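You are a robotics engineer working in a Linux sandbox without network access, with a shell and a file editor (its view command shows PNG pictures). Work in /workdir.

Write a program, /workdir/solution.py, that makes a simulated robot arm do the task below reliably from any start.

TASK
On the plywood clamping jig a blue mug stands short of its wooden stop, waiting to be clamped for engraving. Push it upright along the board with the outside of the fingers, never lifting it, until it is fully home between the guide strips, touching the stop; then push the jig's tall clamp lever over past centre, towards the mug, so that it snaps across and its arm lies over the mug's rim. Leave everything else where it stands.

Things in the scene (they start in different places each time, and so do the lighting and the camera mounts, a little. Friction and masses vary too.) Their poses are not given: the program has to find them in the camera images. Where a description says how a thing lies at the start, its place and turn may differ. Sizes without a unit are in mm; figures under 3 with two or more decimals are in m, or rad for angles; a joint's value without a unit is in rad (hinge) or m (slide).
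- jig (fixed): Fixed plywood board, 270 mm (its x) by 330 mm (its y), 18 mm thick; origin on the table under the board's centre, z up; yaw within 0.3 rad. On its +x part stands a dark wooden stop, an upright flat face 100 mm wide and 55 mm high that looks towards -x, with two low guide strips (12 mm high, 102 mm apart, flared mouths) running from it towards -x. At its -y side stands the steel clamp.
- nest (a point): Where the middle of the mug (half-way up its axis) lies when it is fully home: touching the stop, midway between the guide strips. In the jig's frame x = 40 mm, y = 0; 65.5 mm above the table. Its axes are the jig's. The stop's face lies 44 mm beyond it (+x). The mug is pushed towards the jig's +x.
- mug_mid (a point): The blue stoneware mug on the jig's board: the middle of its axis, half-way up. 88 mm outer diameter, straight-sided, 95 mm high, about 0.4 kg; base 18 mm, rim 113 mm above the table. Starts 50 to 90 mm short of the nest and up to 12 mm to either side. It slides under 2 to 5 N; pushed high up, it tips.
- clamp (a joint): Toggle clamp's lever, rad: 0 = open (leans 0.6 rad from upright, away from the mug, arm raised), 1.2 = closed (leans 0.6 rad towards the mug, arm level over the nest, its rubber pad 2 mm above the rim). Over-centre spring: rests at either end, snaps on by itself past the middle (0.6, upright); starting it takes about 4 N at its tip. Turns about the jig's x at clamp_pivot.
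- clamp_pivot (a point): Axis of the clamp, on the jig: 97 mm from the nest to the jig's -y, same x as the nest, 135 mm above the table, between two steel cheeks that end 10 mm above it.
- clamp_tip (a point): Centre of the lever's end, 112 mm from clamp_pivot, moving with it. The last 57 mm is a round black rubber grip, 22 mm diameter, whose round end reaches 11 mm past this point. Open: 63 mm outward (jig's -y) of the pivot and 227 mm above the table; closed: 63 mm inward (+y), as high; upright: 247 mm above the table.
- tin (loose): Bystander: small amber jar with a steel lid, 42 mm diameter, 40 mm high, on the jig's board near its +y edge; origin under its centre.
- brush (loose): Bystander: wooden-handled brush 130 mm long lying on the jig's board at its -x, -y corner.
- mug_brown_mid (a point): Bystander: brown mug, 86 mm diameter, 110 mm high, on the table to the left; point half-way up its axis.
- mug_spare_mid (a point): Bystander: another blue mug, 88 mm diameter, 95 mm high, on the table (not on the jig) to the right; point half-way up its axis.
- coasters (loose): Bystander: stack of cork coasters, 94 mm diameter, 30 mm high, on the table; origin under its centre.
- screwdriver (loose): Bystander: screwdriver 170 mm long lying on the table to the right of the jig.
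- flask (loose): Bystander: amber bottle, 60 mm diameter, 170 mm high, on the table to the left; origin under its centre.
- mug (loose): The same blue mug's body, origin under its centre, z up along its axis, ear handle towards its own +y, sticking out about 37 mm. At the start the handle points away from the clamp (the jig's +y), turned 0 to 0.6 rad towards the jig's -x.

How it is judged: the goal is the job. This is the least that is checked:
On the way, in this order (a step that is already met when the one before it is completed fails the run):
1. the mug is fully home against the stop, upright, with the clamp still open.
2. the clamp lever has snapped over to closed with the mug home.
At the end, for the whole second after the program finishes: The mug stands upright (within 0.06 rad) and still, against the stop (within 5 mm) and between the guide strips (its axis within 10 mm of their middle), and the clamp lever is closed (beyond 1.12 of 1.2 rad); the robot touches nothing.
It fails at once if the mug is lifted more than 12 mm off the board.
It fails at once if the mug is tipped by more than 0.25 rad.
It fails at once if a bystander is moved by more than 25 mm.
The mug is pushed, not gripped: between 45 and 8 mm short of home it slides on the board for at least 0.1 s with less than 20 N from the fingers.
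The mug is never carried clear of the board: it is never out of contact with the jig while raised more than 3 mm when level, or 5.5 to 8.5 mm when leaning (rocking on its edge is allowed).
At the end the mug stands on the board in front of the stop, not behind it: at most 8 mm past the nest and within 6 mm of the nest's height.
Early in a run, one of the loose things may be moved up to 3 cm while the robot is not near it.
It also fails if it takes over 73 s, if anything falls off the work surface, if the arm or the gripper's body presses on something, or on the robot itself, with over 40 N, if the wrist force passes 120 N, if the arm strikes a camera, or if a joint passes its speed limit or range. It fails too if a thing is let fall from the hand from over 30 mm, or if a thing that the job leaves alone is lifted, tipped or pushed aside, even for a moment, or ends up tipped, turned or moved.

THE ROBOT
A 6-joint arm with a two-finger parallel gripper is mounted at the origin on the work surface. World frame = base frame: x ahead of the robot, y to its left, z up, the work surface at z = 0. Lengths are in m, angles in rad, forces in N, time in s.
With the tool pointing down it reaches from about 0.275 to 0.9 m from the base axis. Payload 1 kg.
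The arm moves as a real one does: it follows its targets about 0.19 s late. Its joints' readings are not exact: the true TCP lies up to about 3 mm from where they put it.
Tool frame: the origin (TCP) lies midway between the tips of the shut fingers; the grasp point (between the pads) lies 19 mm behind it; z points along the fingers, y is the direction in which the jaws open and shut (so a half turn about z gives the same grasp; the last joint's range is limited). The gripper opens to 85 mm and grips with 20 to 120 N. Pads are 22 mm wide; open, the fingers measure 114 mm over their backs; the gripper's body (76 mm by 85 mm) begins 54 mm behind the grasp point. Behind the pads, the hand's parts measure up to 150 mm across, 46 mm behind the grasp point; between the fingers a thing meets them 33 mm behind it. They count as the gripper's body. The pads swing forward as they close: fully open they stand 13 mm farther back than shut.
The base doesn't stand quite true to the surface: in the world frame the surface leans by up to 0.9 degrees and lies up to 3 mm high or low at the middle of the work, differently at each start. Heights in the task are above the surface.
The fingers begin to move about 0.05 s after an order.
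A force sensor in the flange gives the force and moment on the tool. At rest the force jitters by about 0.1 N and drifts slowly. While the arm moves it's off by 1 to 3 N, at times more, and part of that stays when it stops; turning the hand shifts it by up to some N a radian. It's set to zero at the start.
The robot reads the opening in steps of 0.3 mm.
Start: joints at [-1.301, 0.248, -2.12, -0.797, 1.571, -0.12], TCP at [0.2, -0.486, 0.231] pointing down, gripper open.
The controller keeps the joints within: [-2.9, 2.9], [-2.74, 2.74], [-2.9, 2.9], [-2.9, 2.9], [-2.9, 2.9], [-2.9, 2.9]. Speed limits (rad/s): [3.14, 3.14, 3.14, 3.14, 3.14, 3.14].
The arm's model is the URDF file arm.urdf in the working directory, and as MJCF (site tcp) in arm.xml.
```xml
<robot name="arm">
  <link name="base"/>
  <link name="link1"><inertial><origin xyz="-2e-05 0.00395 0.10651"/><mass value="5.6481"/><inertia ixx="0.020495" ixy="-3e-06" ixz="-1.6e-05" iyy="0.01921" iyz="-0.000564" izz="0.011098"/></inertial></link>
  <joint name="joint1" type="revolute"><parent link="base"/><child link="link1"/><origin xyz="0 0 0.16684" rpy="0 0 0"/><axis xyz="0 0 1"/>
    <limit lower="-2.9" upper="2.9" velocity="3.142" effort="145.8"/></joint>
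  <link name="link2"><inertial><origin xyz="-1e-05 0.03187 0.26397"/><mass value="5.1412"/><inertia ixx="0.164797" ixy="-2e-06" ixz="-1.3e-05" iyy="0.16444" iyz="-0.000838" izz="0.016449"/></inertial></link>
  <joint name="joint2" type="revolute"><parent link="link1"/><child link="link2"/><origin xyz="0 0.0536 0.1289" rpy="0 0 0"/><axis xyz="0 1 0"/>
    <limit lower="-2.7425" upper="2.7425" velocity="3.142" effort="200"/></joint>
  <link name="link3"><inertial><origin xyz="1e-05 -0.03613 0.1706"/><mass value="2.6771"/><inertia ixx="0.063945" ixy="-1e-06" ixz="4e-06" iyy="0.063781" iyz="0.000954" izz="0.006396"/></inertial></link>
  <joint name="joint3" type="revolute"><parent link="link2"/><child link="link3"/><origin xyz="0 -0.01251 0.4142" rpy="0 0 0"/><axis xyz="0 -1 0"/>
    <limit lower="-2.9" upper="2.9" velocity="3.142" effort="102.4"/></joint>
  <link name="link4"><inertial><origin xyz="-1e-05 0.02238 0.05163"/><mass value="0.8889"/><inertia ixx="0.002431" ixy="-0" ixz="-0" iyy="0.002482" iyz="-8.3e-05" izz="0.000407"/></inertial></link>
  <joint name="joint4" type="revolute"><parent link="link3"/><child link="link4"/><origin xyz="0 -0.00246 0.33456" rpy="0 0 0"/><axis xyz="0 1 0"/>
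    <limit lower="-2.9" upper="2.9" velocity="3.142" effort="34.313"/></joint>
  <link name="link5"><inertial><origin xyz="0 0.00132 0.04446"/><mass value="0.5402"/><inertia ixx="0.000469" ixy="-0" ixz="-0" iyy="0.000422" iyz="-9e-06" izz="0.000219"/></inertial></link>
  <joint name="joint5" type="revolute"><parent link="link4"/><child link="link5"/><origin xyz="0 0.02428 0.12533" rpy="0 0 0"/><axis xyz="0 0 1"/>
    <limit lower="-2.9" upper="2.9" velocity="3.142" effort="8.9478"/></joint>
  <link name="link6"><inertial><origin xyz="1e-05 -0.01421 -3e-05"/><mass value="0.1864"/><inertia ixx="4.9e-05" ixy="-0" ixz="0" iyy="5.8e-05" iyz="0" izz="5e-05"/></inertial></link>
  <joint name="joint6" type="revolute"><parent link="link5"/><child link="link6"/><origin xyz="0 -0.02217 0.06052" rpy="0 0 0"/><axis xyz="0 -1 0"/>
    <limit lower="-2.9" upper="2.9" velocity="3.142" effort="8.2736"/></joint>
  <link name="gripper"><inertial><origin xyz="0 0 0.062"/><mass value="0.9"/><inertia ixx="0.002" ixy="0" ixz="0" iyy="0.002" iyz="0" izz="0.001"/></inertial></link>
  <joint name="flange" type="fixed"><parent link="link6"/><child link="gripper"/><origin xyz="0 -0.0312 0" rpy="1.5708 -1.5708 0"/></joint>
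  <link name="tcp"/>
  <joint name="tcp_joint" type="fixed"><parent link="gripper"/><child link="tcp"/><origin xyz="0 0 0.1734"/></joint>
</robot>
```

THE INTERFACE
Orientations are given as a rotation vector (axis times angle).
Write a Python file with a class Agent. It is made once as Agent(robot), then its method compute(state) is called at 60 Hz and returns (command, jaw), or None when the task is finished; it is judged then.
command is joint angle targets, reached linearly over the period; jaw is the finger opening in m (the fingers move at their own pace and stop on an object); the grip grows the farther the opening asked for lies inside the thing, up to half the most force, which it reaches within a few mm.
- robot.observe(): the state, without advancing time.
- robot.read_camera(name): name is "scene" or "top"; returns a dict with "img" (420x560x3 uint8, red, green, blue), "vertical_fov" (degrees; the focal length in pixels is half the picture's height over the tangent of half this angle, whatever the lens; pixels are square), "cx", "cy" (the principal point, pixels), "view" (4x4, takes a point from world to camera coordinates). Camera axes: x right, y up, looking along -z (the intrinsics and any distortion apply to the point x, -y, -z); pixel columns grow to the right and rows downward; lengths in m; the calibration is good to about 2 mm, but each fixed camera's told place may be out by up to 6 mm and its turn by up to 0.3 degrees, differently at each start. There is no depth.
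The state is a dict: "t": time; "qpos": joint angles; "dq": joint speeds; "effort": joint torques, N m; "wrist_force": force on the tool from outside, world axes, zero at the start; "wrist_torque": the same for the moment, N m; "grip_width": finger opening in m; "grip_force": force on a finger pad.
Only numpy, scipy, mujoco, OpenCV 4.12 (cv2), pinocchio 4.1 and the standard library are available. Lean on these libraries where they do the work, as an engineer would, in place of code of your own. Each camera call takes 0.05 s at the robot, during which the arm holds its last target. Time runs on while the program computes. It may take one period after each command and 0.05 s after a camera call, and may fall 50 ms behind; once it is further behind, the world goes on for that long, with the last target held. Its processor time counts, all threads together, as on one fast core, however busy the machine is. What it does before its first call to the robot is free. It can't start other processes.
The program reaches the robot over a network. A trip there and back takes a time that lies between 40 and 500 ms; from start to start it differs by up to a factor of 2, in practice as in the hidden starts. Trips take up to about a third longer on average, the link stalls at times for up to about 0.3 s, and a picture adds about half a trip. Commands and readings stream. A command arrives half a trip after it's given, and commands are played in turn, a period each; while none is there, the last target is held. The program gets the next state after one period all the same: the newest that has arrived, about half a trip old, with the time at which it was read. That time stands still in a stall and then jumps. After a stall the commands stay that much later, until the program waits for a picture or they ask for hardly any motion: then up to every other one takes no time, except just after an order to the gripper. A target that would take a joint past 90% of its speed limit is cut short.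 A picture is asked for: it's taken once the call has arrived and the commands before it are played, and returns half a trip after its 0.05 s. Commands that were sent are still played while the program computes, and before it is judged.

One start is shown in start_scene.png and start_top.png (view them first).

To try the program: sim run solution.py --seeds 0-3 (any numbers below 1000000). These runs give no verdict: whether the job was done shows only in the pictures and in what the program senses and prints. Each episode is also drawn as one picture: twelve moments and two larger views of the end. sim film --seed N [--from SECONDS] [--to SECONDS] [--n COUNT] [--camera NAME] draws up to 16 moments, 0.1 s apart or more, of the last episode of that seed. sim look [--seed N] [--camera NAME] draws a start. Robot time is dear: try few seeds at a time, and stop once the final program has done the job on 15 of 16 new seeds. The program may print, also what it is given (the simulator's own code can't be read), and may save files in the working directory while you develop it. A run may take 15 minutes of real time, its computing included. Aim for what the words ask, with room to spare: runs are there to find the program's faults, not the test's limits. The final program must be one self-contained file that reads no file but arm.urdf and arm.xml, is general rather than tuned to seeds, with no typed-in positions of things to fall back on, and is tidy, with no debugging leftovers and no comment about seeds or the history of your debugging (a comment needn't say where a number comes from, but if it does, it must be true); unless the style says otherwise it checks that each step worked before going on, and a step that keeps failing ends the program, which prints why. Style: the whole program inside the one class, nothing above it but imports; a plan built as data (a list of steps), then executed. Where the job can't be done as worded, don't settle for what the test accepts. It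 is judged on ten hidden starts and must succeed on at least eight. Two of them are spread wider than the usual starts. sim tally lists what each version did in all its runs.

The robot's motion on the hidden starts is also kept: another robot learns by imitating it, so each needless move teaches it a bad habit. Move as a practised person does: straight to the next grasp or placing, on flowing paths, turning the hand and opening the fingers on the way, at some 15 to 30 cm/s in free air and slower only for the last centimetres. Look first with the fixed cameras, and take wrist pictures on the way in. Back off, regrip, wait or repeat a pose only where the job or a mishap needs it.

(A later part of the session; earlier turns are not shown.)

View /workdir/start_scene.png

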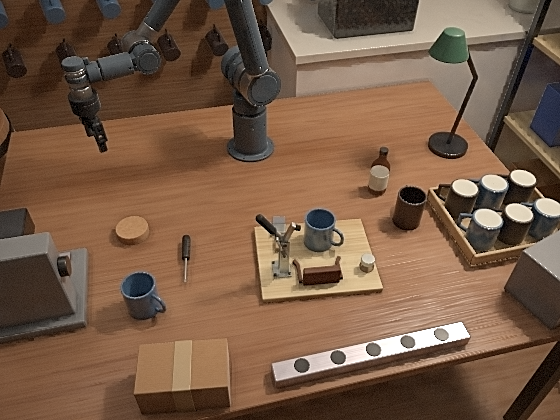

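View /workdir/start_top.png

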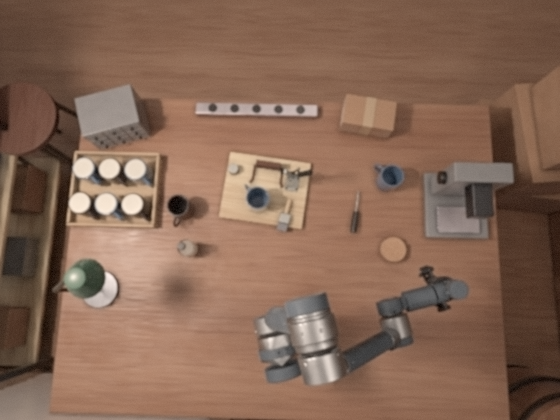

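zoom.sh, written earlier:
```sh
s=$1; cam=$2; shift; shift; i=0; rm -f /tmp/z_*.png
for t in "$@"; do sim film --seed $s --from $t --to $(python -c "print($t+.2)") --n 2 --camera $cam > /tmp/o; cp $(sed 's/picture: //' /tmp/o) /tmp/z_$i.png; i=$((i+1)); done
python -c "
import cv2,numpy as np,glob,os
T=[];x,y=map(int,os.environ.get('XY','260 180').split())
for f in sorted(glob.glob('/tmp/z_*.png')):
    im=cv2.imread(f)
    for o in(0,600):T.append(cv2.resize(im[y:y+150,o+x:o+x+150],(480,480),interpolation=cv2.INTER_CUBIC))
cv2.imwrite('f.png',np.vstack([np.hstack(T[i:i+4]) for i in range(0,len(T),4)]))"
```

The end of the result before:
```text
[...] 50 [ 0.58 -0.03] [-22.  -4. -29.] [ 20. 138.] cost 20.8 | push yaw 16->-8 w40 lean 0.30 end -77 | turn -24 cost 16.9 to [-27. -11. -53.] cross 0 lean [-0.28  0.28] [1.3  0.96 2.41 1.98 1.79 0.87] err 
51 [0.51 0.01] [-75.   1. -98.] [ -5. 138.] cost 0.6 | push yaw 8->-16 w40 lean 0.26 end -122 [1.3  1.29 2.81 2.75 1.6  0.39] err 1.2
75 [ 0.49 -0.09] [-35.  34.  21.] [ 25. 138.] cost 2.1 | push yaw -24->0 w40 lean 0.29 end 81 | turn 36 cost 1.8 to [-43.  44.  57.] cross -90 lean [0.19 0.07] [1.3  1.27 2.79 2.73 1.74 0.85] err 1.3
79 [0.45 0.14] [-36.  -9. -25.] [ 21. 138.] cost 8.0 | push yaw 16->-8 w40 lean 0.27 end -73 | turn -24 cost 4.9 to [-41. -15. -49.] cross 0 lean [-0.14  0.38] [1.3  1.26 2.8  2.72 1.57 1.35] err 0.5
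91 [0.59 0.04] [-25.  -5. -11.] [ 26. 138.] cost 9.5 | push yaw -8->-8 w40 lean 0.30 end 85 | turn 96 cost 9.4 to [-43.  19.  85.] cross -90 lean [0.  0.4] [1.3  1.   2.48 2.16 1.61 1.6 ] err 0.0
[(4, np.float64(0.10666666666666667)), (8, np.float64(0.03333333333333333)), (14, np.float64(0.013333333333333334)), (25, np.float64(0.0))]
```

```bash
cd /workdir; sim run solution.py --seeds 101,200-206
```

```text
seed 101: ran (13.97 s, 0.3 s of it while the program computed)
  peaks (forces smoothed over 0.04 s; joint_speed as a share of its limit): {'wrist_N': 20.49, 'joint_speed': 0.64}
  printed:
    The mug is at -40, 13 mm, its handle at 118 degrees.
    Pushed: the mug is seen +0.5, -1.5 mm from the nest; the hand stopped -1.7 mm from where the stop was expected.
    The lever is seen at 1.27 rad.
    The mug is home and the clamp is closed.
seed 200: ran (15.22 s, 0.23 s of it while the program computed)
  peaks (forces smoothed over 0.04 s; joint_speed as a share of its limit): {'wrist_N': 16.84, 'joint_speed': 0.53}
  printed:
    The mug is at -67, 37 mm, its handle at 164 degrees.
    Pushed: the mug is seen -0.5, -0.5 mm from the nest; the hand stopped +4.2 mm from where the stop was expected.
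    The lever is seen at 1.17 rad.
    The mug is home and the clamp is closed.
seed 201: ran (18.83 s, 0.35 s of it while the program computed)
  peaks (forces smoothed over 0.04 s; joint_speed as a share of its limit): {'wrist_N': 17.82, 'joint_speed': 0.43}
  printed:
    The mug is at -63, -0 mm, its handle at 16 degrees.
    The mug is at -77, 13 mm, its handle at 86 degrees.
    Pushed: the mug is seen -1.6, -4.0 mm from the nest; the hand stopped -1.4 mm from where the stop was expected.
    The lever is seen at 1.17 rad.
    The mug is home and the clamp is closed.
seed 202: ran (14.9 s, 0.22 s of it while the program computed)
  peaks (forces smoothed over 0.04 s; joint_speed as a share of its limit): {'wrist_N': 17.78, 'joint_speed': 0.46}
  printed:
    The mug is at -72, 43 mm, its handle at 104 degrees.
    Pushed: the mug is seen +1.5, -1.5 mm from the nest; the hand stopped -2.2 mm from where the stop was expected.
    The lever is seen at 1.23 rad.
    The mug is home and the clamp is closed.
seed 203: ran (19.82 s, 0.37 s of it while the program computed)
  peaks (forces smoothed over 0.04 s; joint_speed as a share of its limit): {'wrist_N': 21.66, 'joint_speed': 0.57}
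  printed:
    The mug is at -32, 6 mm, its handle at 12 degrees.
    The mug is at -46, 19 mm, its handle at 78 degrees.
    Pushed: the mug is seen -1.0, +0.5 mm from the nest; the hand stopped +2.8 mm from where the stop was expected.
    The lever is seen at 1.23 rad.
    The mug is home and the clamp is closed.
seed 204: ran (16.07 s, 0.34 s of it while the program computed)
  peaks (forces smoothed over 0.04 s; joint_speed as a share of its limit): {'wrist_N': 22.26, 'joint_speed': 0.34}
  printed:
    The mug is at -70, 28 mm, its handle at -78 degrees.
    Pushed: the mug is seen +1.0, +1.0 mm from the nest; the hand stopped -0.3 mm from where the stop was expected.
    The lever is seen at 1.17 rad.
    The mug is home and the clamp is closed.
seed 205: ran (17.57 s, 0.3 s of it while the program computed)
  peaks (forces smoothed over 0.04 s; joint_speed as a share of its limit): {'wrist_N': 20.07, 'joint_speed': 0.36}
  printed:
    The mug is at -51, -4 mm, its handle at 142 degrees.
    The mug is at -54, -14 mm, its handle at 170 degrees.
    Pushed: the mug is seen +0.1, +0.5 mm from the nest; the hand stopped -0.3 mm from where the stop was expected.
    The lever is seen at 1.17 rad.
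    The mug is home and the clamp is closed.
seed 206: ran (16.12 s, 0.2 s of it while the program computed)
  peaks (forces smoothed over 0.04 s; joint_speed as a share of its limit): {'wrist_N': 24.29, 'joint_speed': 0.44}
  printed:
    The mug is at -65, 50 mm, its handle at -74 degrees.
    Pushed: the mug is seen +0.0, -0.5 mm from the nest; the hand stopped +3.5 mm from where the stop was expected.
    The lever is seen at 1.20 rad.
    The mug is home and the clamp is closed.
seed 101 drawn, picture: /workdir/pics/film_41_101.png
seed 200 drawn, picture: /workdir/pics/film_41_200.png
seed 201 drawn, picture: /workdir/pics/film_41_201.png
seed 202 drawn, picture: /workdir/pics/film_41_202.png
seed 203 drawn, picture: /workdir/pics/film_41_203.png
seed 204 drawn, picture: /workdir/pics/film_41_204.png
seed 205 drawn, picture: /workdir/pics/film_41_205.png
seed 206 drawn, picture: /workdir/pics/film_41_206.png
8 run
```

```bash
cd /workdir; sim run solution.py --seeds 207-215 | grep -v drawn; sim tally; python - <<'E'
import cv2,glob,numpy as np
T=[]
for s in range(200,216):
    im=cv2.imread(glob.glob(f'pics/film_*_{s}.png')[-1]);a=im[675+170:675+350,600+190:600+430];b=im[675+130:675+310,170:410]
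    t=cv2.resize(np.hstack([a,b]),None,fx=1,fy=1);t=cv2.resize(a,(480,360),interpolation=cv2.INTER_CUBIC);cv2.putText(t,str(s),(4,20),0,.7,(255,255,255),2);T.append(t)
cv2.imwrite('f.png',np.vstack([np.hstack(T[i:i+4]) for i in range(0,16,4)]))
E
```

View /workdir/f.png

```text
seed 207: ran (15.05 s, 0.27 s of it while the program computed)
  peaks (forces smoothed over 0.04 s; joint_speed as a share of its limit): {'wrist_N': 15.08, 'joint_speed': 0.56}
  printed:
    The mug is at -57, 14 mm, its handle at 50 degrees.
    Pushed: the mug is seen +2.5, -0.0 mm from the nest; the hand stopped +4.0 mm from where the stop was expected.
    The lever is seen at 1.23 rad.
    The mug is home and the clamp is closed.
seed 208: ran (14.7 s, 0.22 s of it while the program computed)
  peaks (forces smoothed over 0.04 s; joint_speed as a share of its limit): {'wrist_N': 23.64, 'joint_speed': 0.36}
  printed:
    The mug is at -11, -0 mm, its handle at 166 degrees.
    Pushed: the mug is seen -1.5, -2.5 mm from the nest; the hand stopped -0.1 mm from where the stop was expected.
    The lever is seen at 1.20 rad.
    The mug is home and the clamp is closed.
seed 209: ran (14.27 s, 0.23 s of it while the program computed)
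  peaks (forces smoothed over 0.04 s; joint_speed as a share of its limit): {'wrist_N': 24.19, 'joint_speed': 0.33}
  printed:
    The mug is at -41, 9 mm, its handle at 76 degrees.
    Pushed: the mug is seen +1.0, -0.0 mm from the nest; the hand stopped -3.4 mm from where the stop was expected.
    The lever is seen at 1.20 rad.
    The mug is home and the clamp is closed.
seed 210: ran (18.59 s, 0.27 s of it while the program computed)
  peaks (forces smoothed over 0.04 s; joint_speed as a share of its limit): {'wrist_N': 19.9, 'joint_speed': 0.46}
  printed:
    The mug is at -29, -2 mm, its handle at 4 degrees.
    The mug is at -48, 11 mm, its handle at 82 degrees.
    Pushed: the mug is seen +0.6, -2.5 mm from the nest; the hand stopped -1.2 mm from where the stop was expected.
    The lever is seen at 1.20 rad.
    The mug is home and the clamp is closed.
seed 211: ran (14.65 s, 0.2 s of it while the program computed)
  peaks (forces smoothed over 0.04 s; joint_speed as a share of its limit): {'wrist_N': 21.48, 'joint_speed': 0.46}
  printed:
    The mug is at -37, -2 mm, its handle at 172 degrees.
    Pushed: the mug is seen +0.0, +0.0 mm from the nest; the hand stopped +0.9 mm from where the stop was expected.
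    The lever is seen at 1.20 rad.
    The mug is home and the clamp is closed.
seed 212: ran (15.0 s, 0.2 s of it while the program computed)
  peaks (forces smoothed over 0.04 s; joint_speed as a share of its limit): {'wrist_N': 20.74, 'joint_speed': 0.41}
  printed:
    The mug is at -46, 7 mm, its handle at 78 degrees.
    Pushed: the mug is seen -1.0, +1.0 mm from the nest; the hand stopped +0.7 mm from where the stop was expected.
    The lever is seen at 1.17 rad.
    The mug is home and the clamp is closed.
seed 213: ran (15.64 s, 0.23 s of it while the program computed)
  peaks (forces smoothed over 0.04 s; joint_speed as a share of its limit): {'wrist_N': 18.12, 'joint_speed': 0.45}
  printed:
    The mug is at -35, -5 mm, its handle at 118 degrees.
    Pushed: the mug is seen +1.5, +1.5 mm from the nest; the hand stopped +3.6 mm from where the stop was expected.
    The lever is seen at 1.17 rad.
    The mug is home and the clamp is closed.
seed 214: ran (13.83 s, 0.2 s of it while the program computed)
  peaks (forces smoothed over 0.04 s; joint_speed as a share of its limit): {'wrist_N': 19.39, 'joint_speed': 0.48}
  printed:
    The mug is at -28, 1 mm, its handle at 72 degrees.
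    Pushed: the mug is seen -0.5, -3.0 mm from the nest; the hand stopped -0.8 mm from where the stop was expected.
    The lever is seen at 1.20 rad.
    The mug is home and the clamp is closed.
seed 215: ran (14.31 s, 0.21 s of it while the program computed)
  peaks (forces smoothed over 0.04 s; joint_speed as a share of its limit): {'wrist_N': 17.58, 'joint_speed': 0.47}
  printed:
    The mug is at -41, 25 mm, its handle at -176 degrees.
    Pushed: the mug is seen +2.5, +1.5 mm from the nest; the hand stopped -1.0 mm from where the stop was expected.
    The lever is seen at 1.20 rad.
    The mug is home and the clamp is closed.
9 run
version 1, grab.py: 8 runs, on seeds 0-7; peak wrist force 1 N, highest fall 0 mm, largest shift of a thing to be left alone 0 mm
version 2, dev.py: 1 runs, on seeds 0; peak wrist force 29 N, highest fall 0 mm, largest shift of a thing to be left alone 0 mm
version 3, dev.py: 5 runs, on seeds 3-7; peak wrist force 42 N, highest fall 0 mm, largest shift of a thing to be left alone 0 mm
version 4, dev.py: 5 runs, on seeds 1-3,5,7; peak wrist force 121 N, highest fall 0 mm, largest shift of a thing to be left alone 0 mm
version 5, dev.py: 6 runs, on seeds 3,23,32,37,39,43; peak wrist force 25 N, highest fall 0 mm, largest shift of a thing to be left alone 0 mm
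version 6, solution.py: 8 runs, on seeds 100-107; peak wrist force 66 N, highest fall 2 mm, largest shift of a thing to be left alone 0 mm
version 7, solution.py as it stands: 17 runs, on seeds 101,200-215; peak wrist force 24 N, highest fall 0 mm, largest shift of a thing to be left alone 0 mm
```

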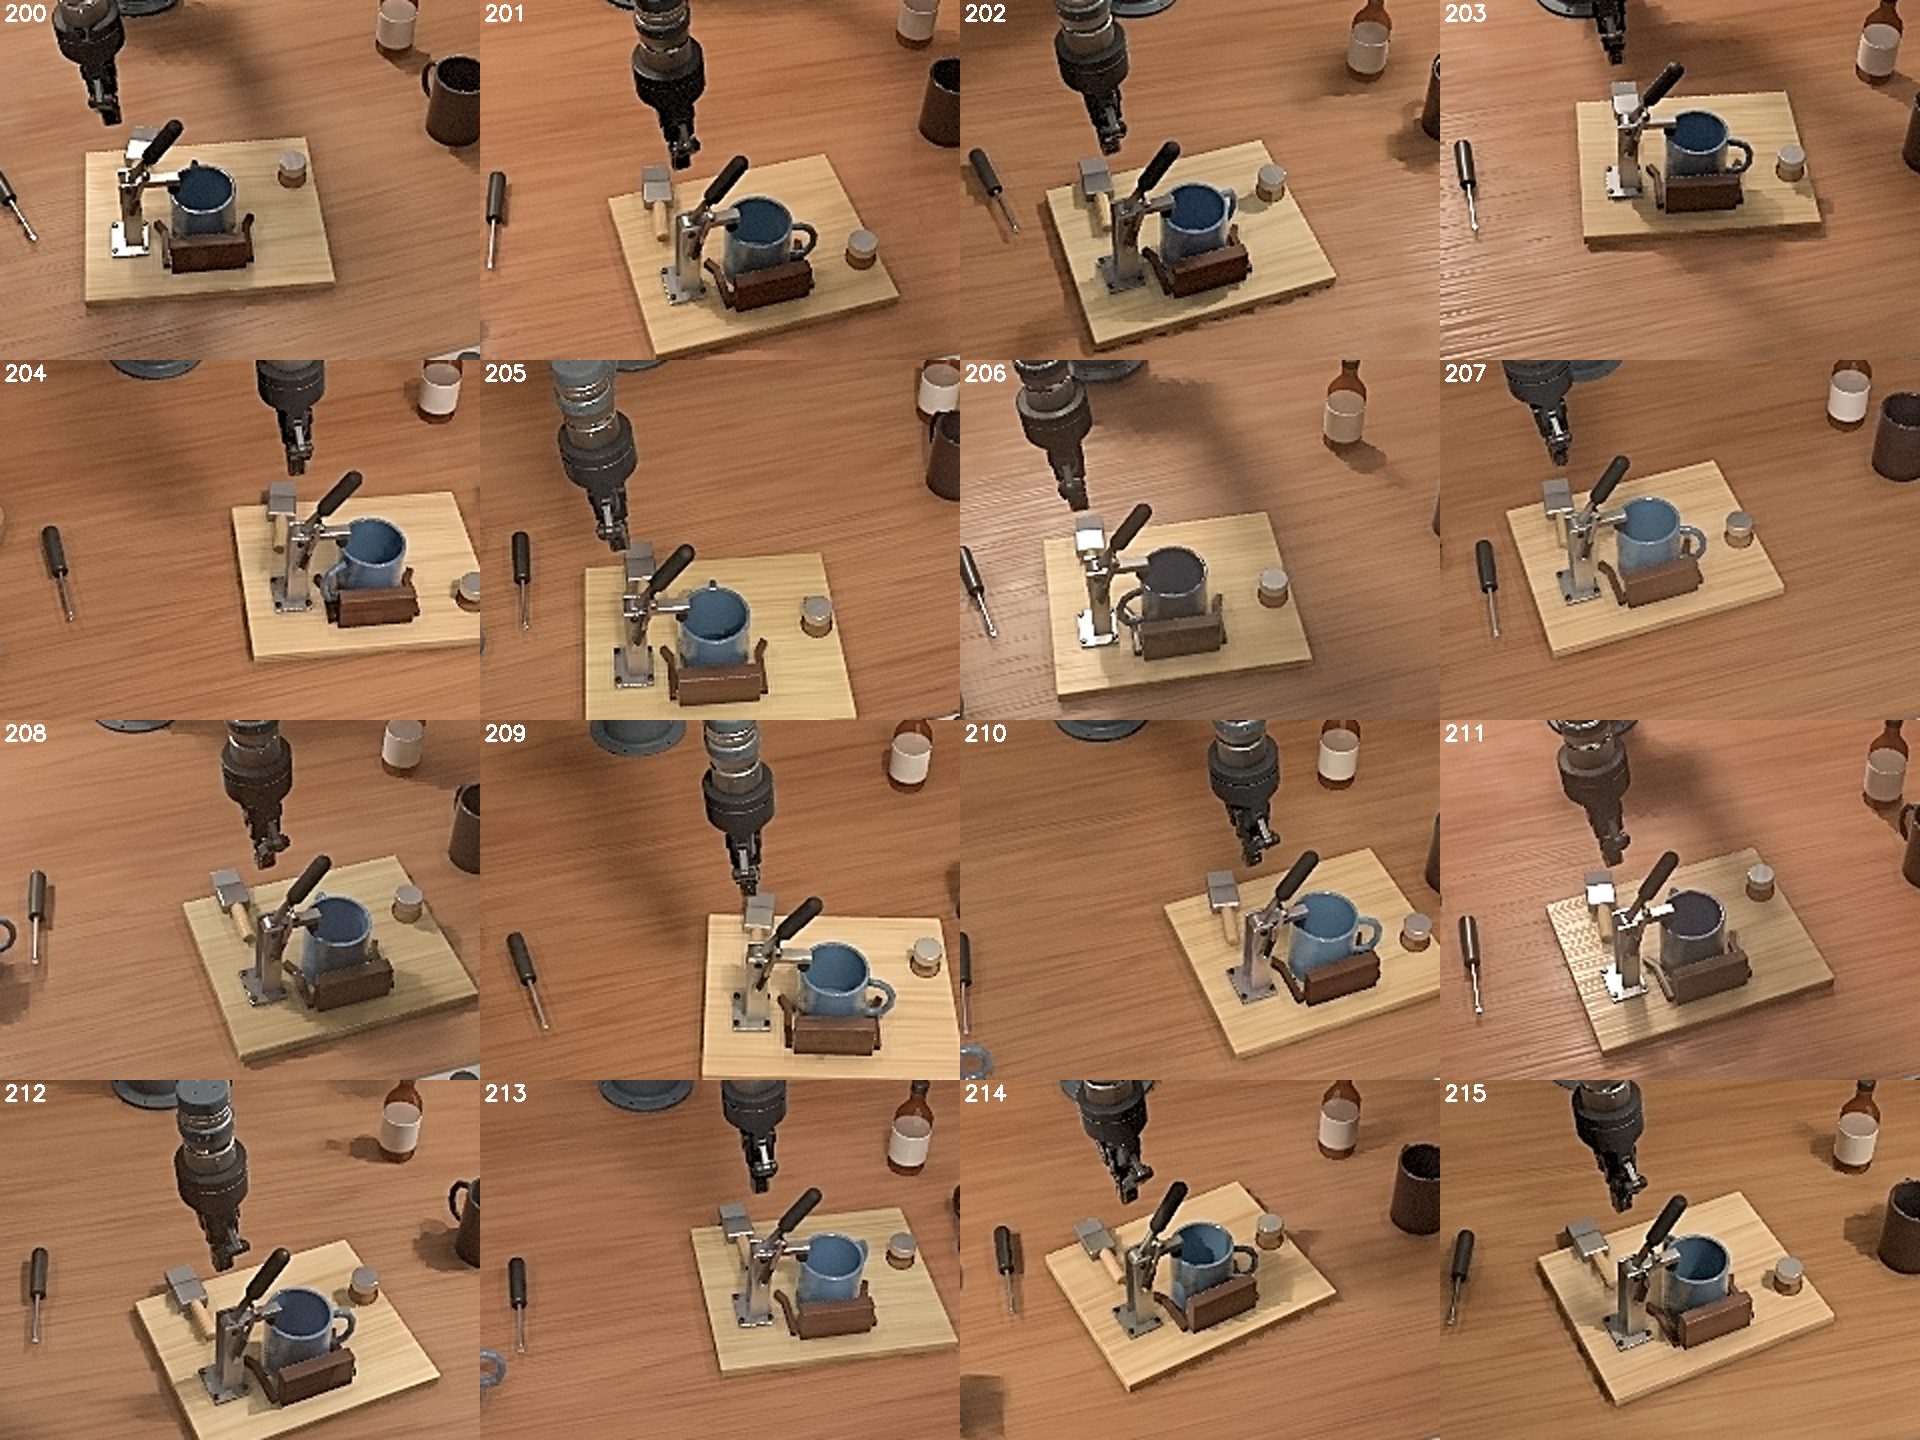

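```bash
cd /workdir; XY="285 175" bash zoom.sh 210 scene 5.4 5.9 6.4 10.2 12.2 13.0; cp f.png f210.png; XY="235 205" bash zoom.sh 205 scene 4.8 5.3 8.0 8.6 11.0 12.0; grep -n -i -E "seed|debug|pickle|TODO" solution.py; head -8 solution.py; wc -l solution.py
```

View /workdir/f210.png

View /workdir/f.png

```text
import cv2
import mujoco
import numpy as np
from scipy.ndimage import convolve1d, map_coordinates
from scipy.spatial.transform import Rotation


class Agent:
907 solution.py
```

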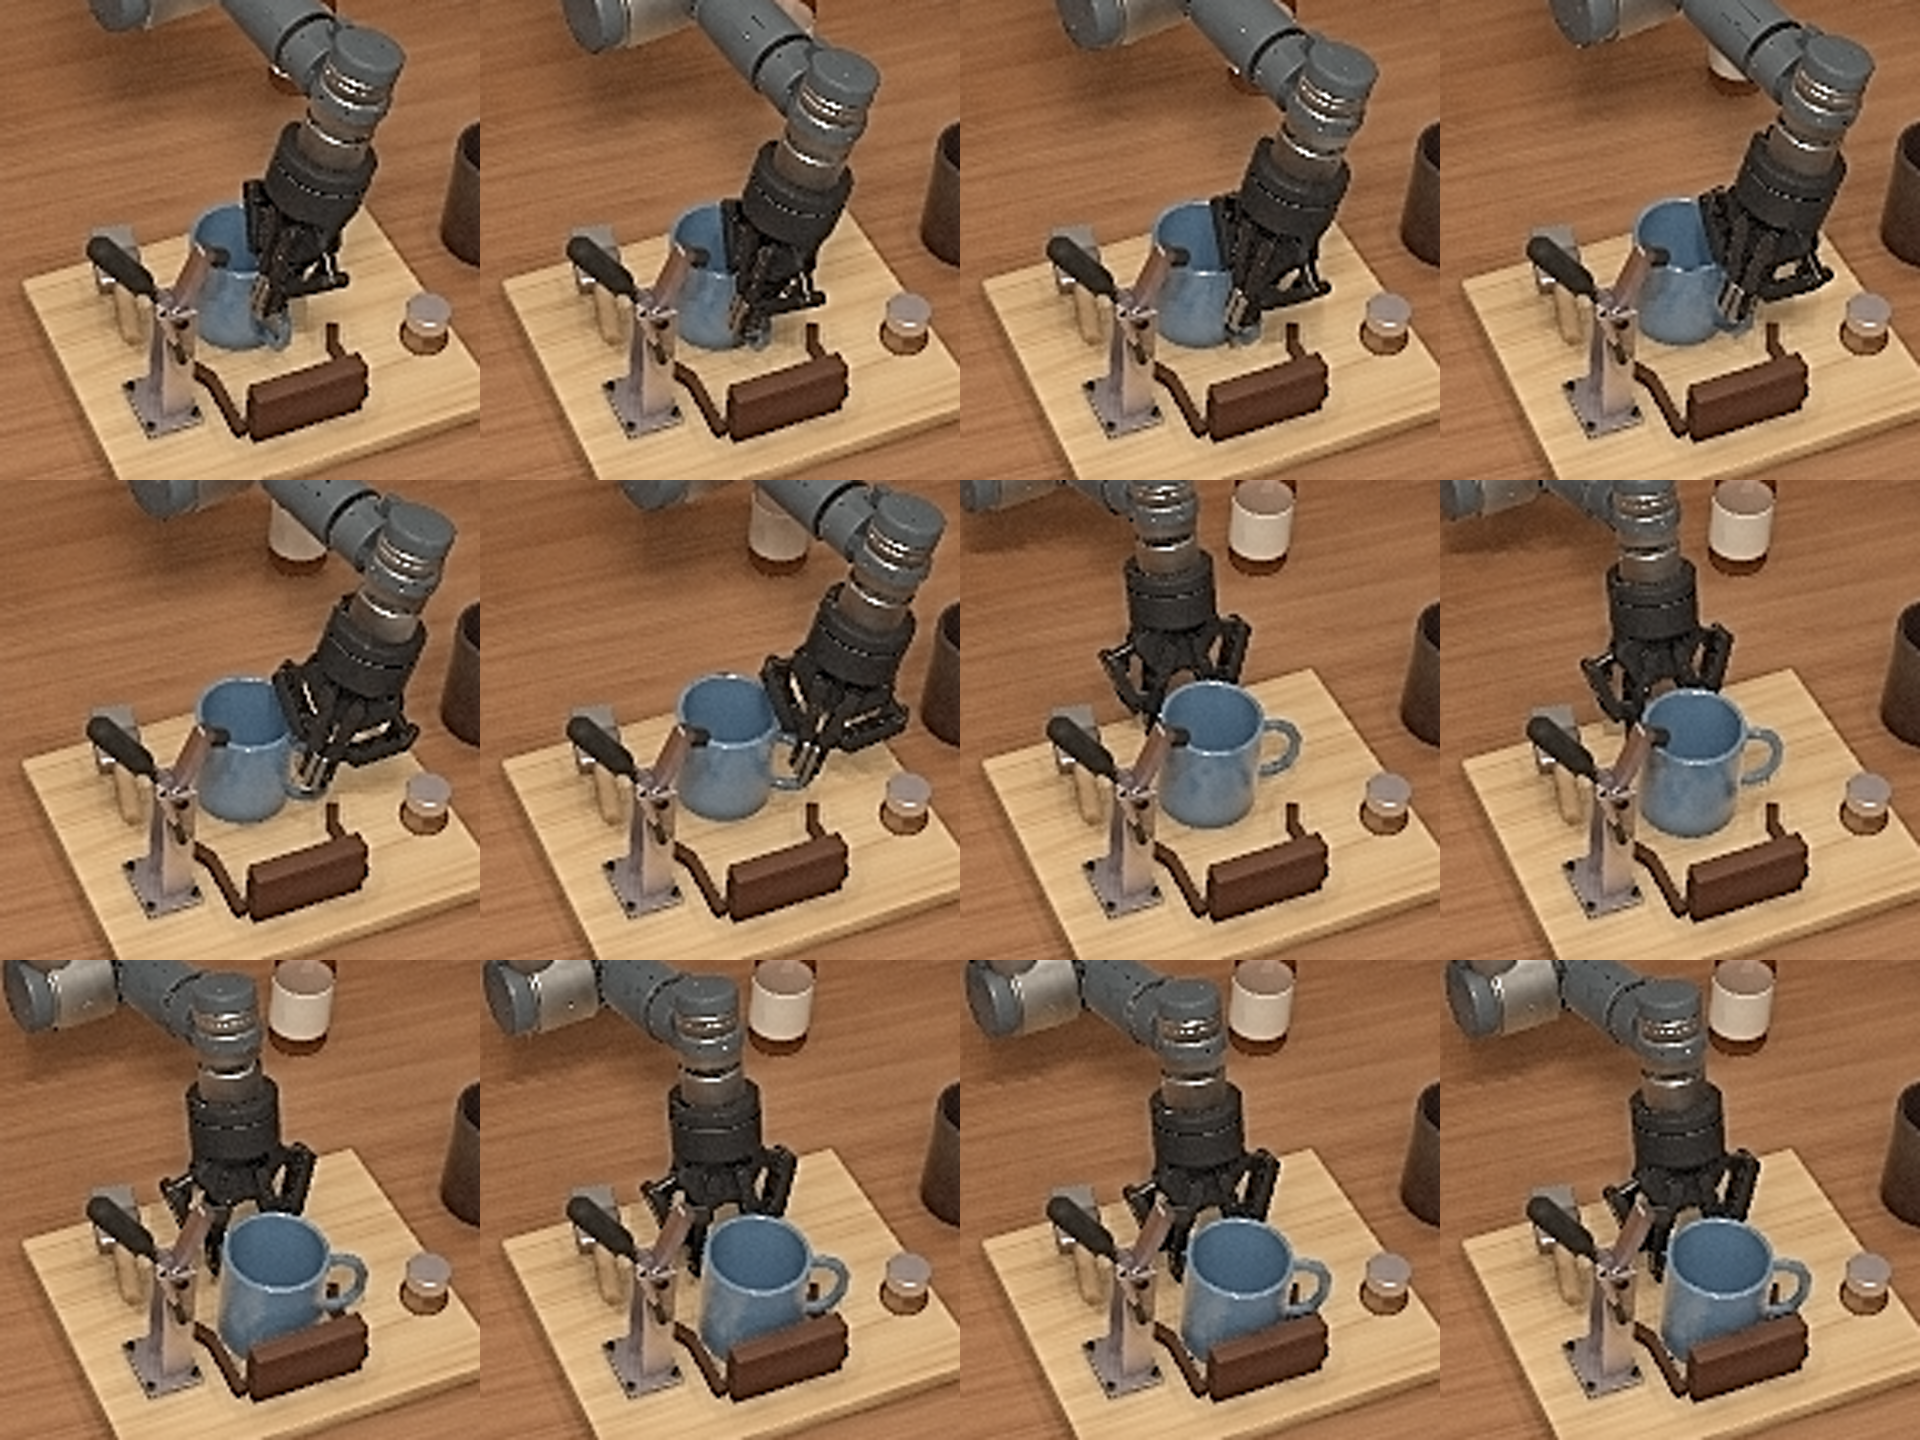

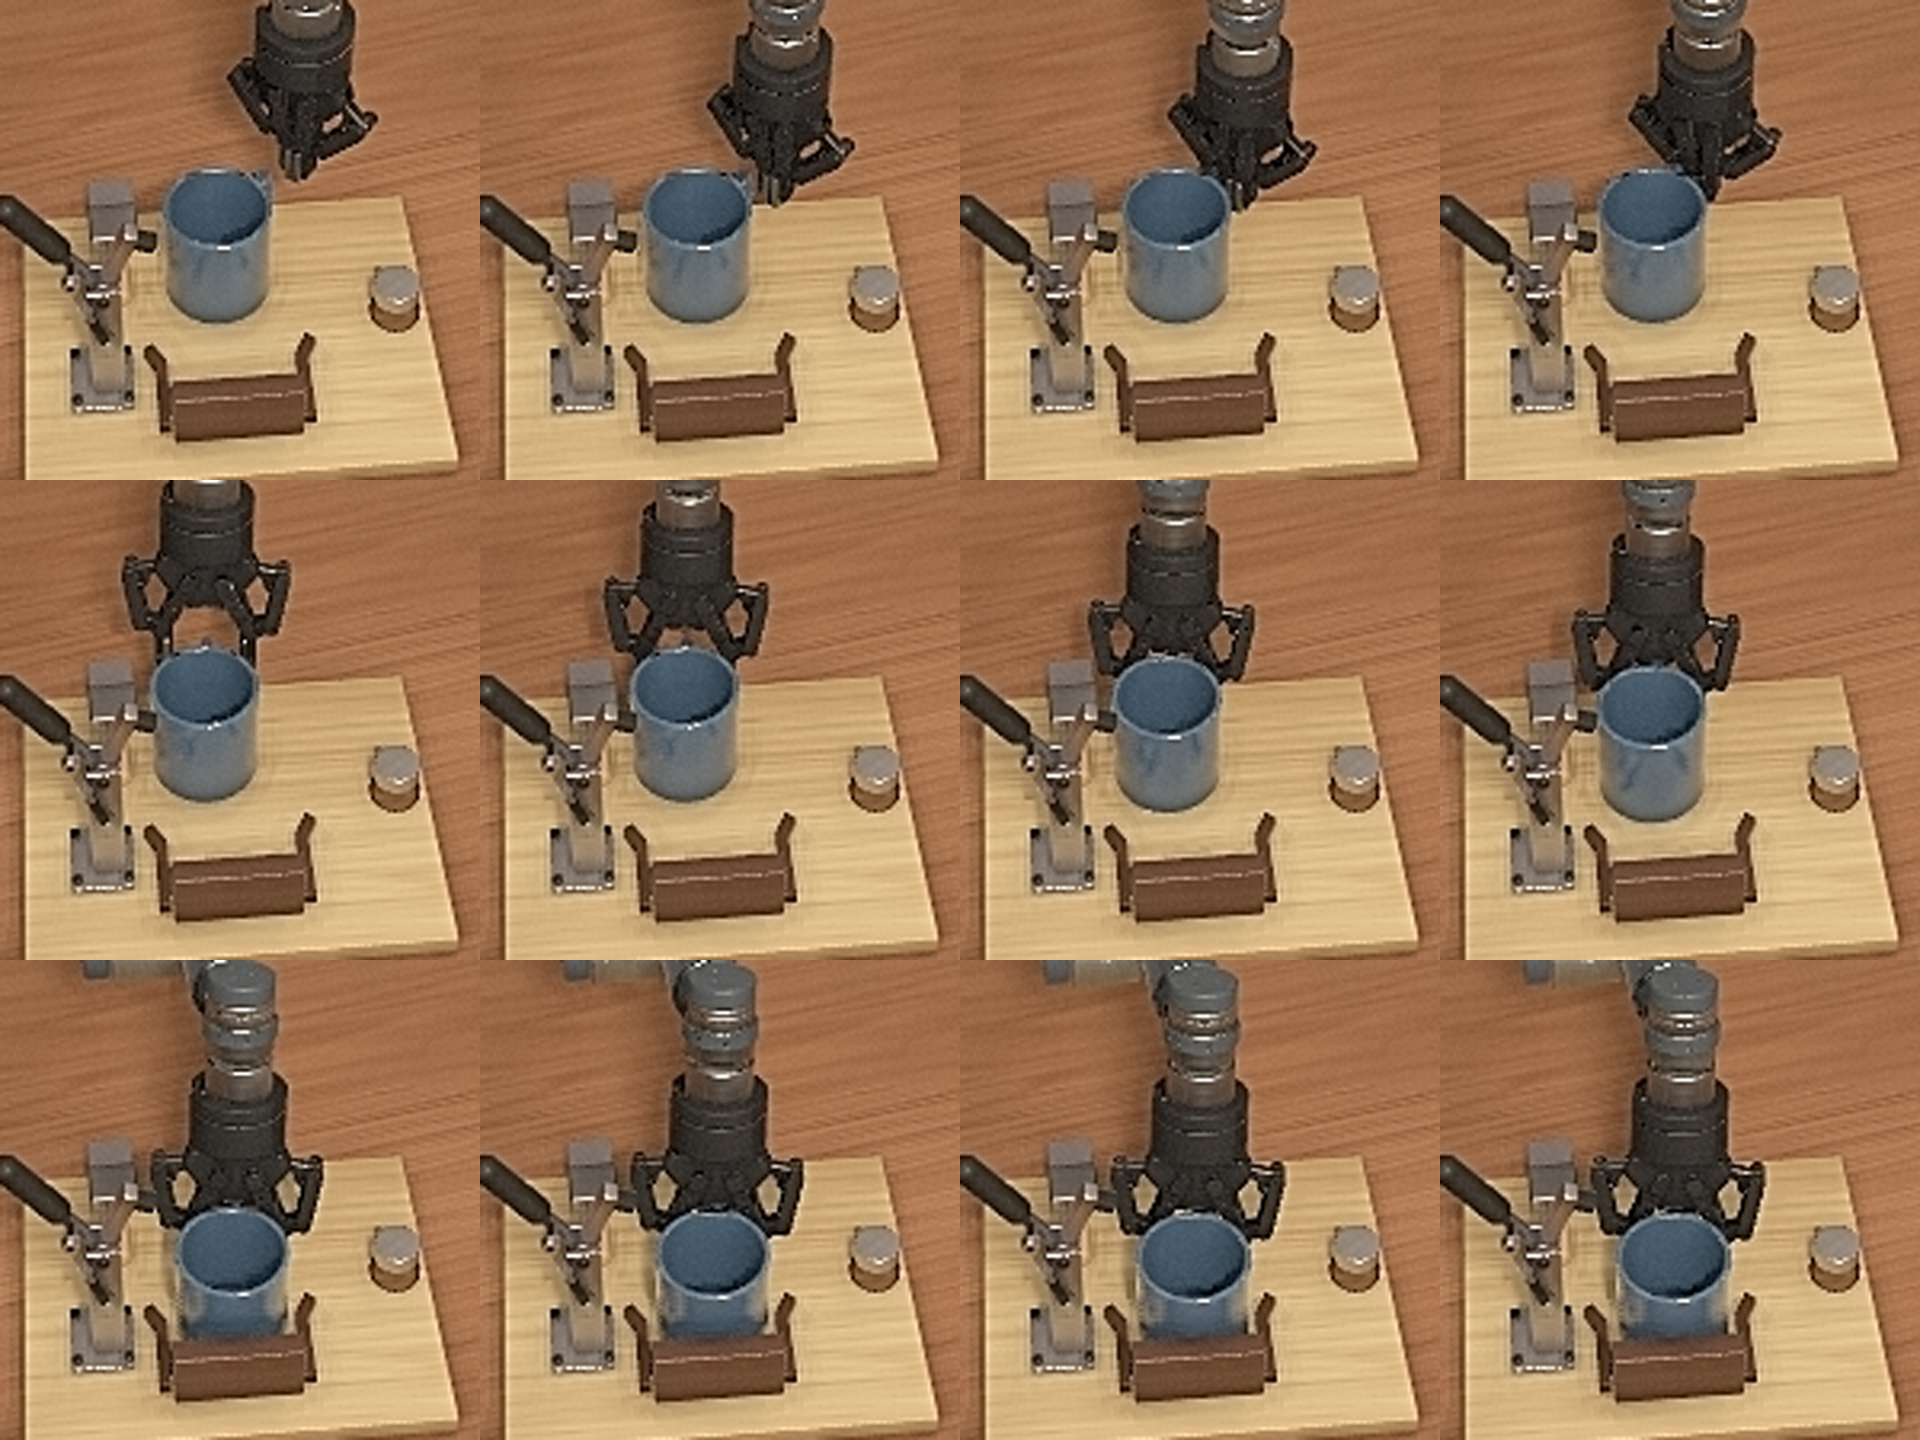

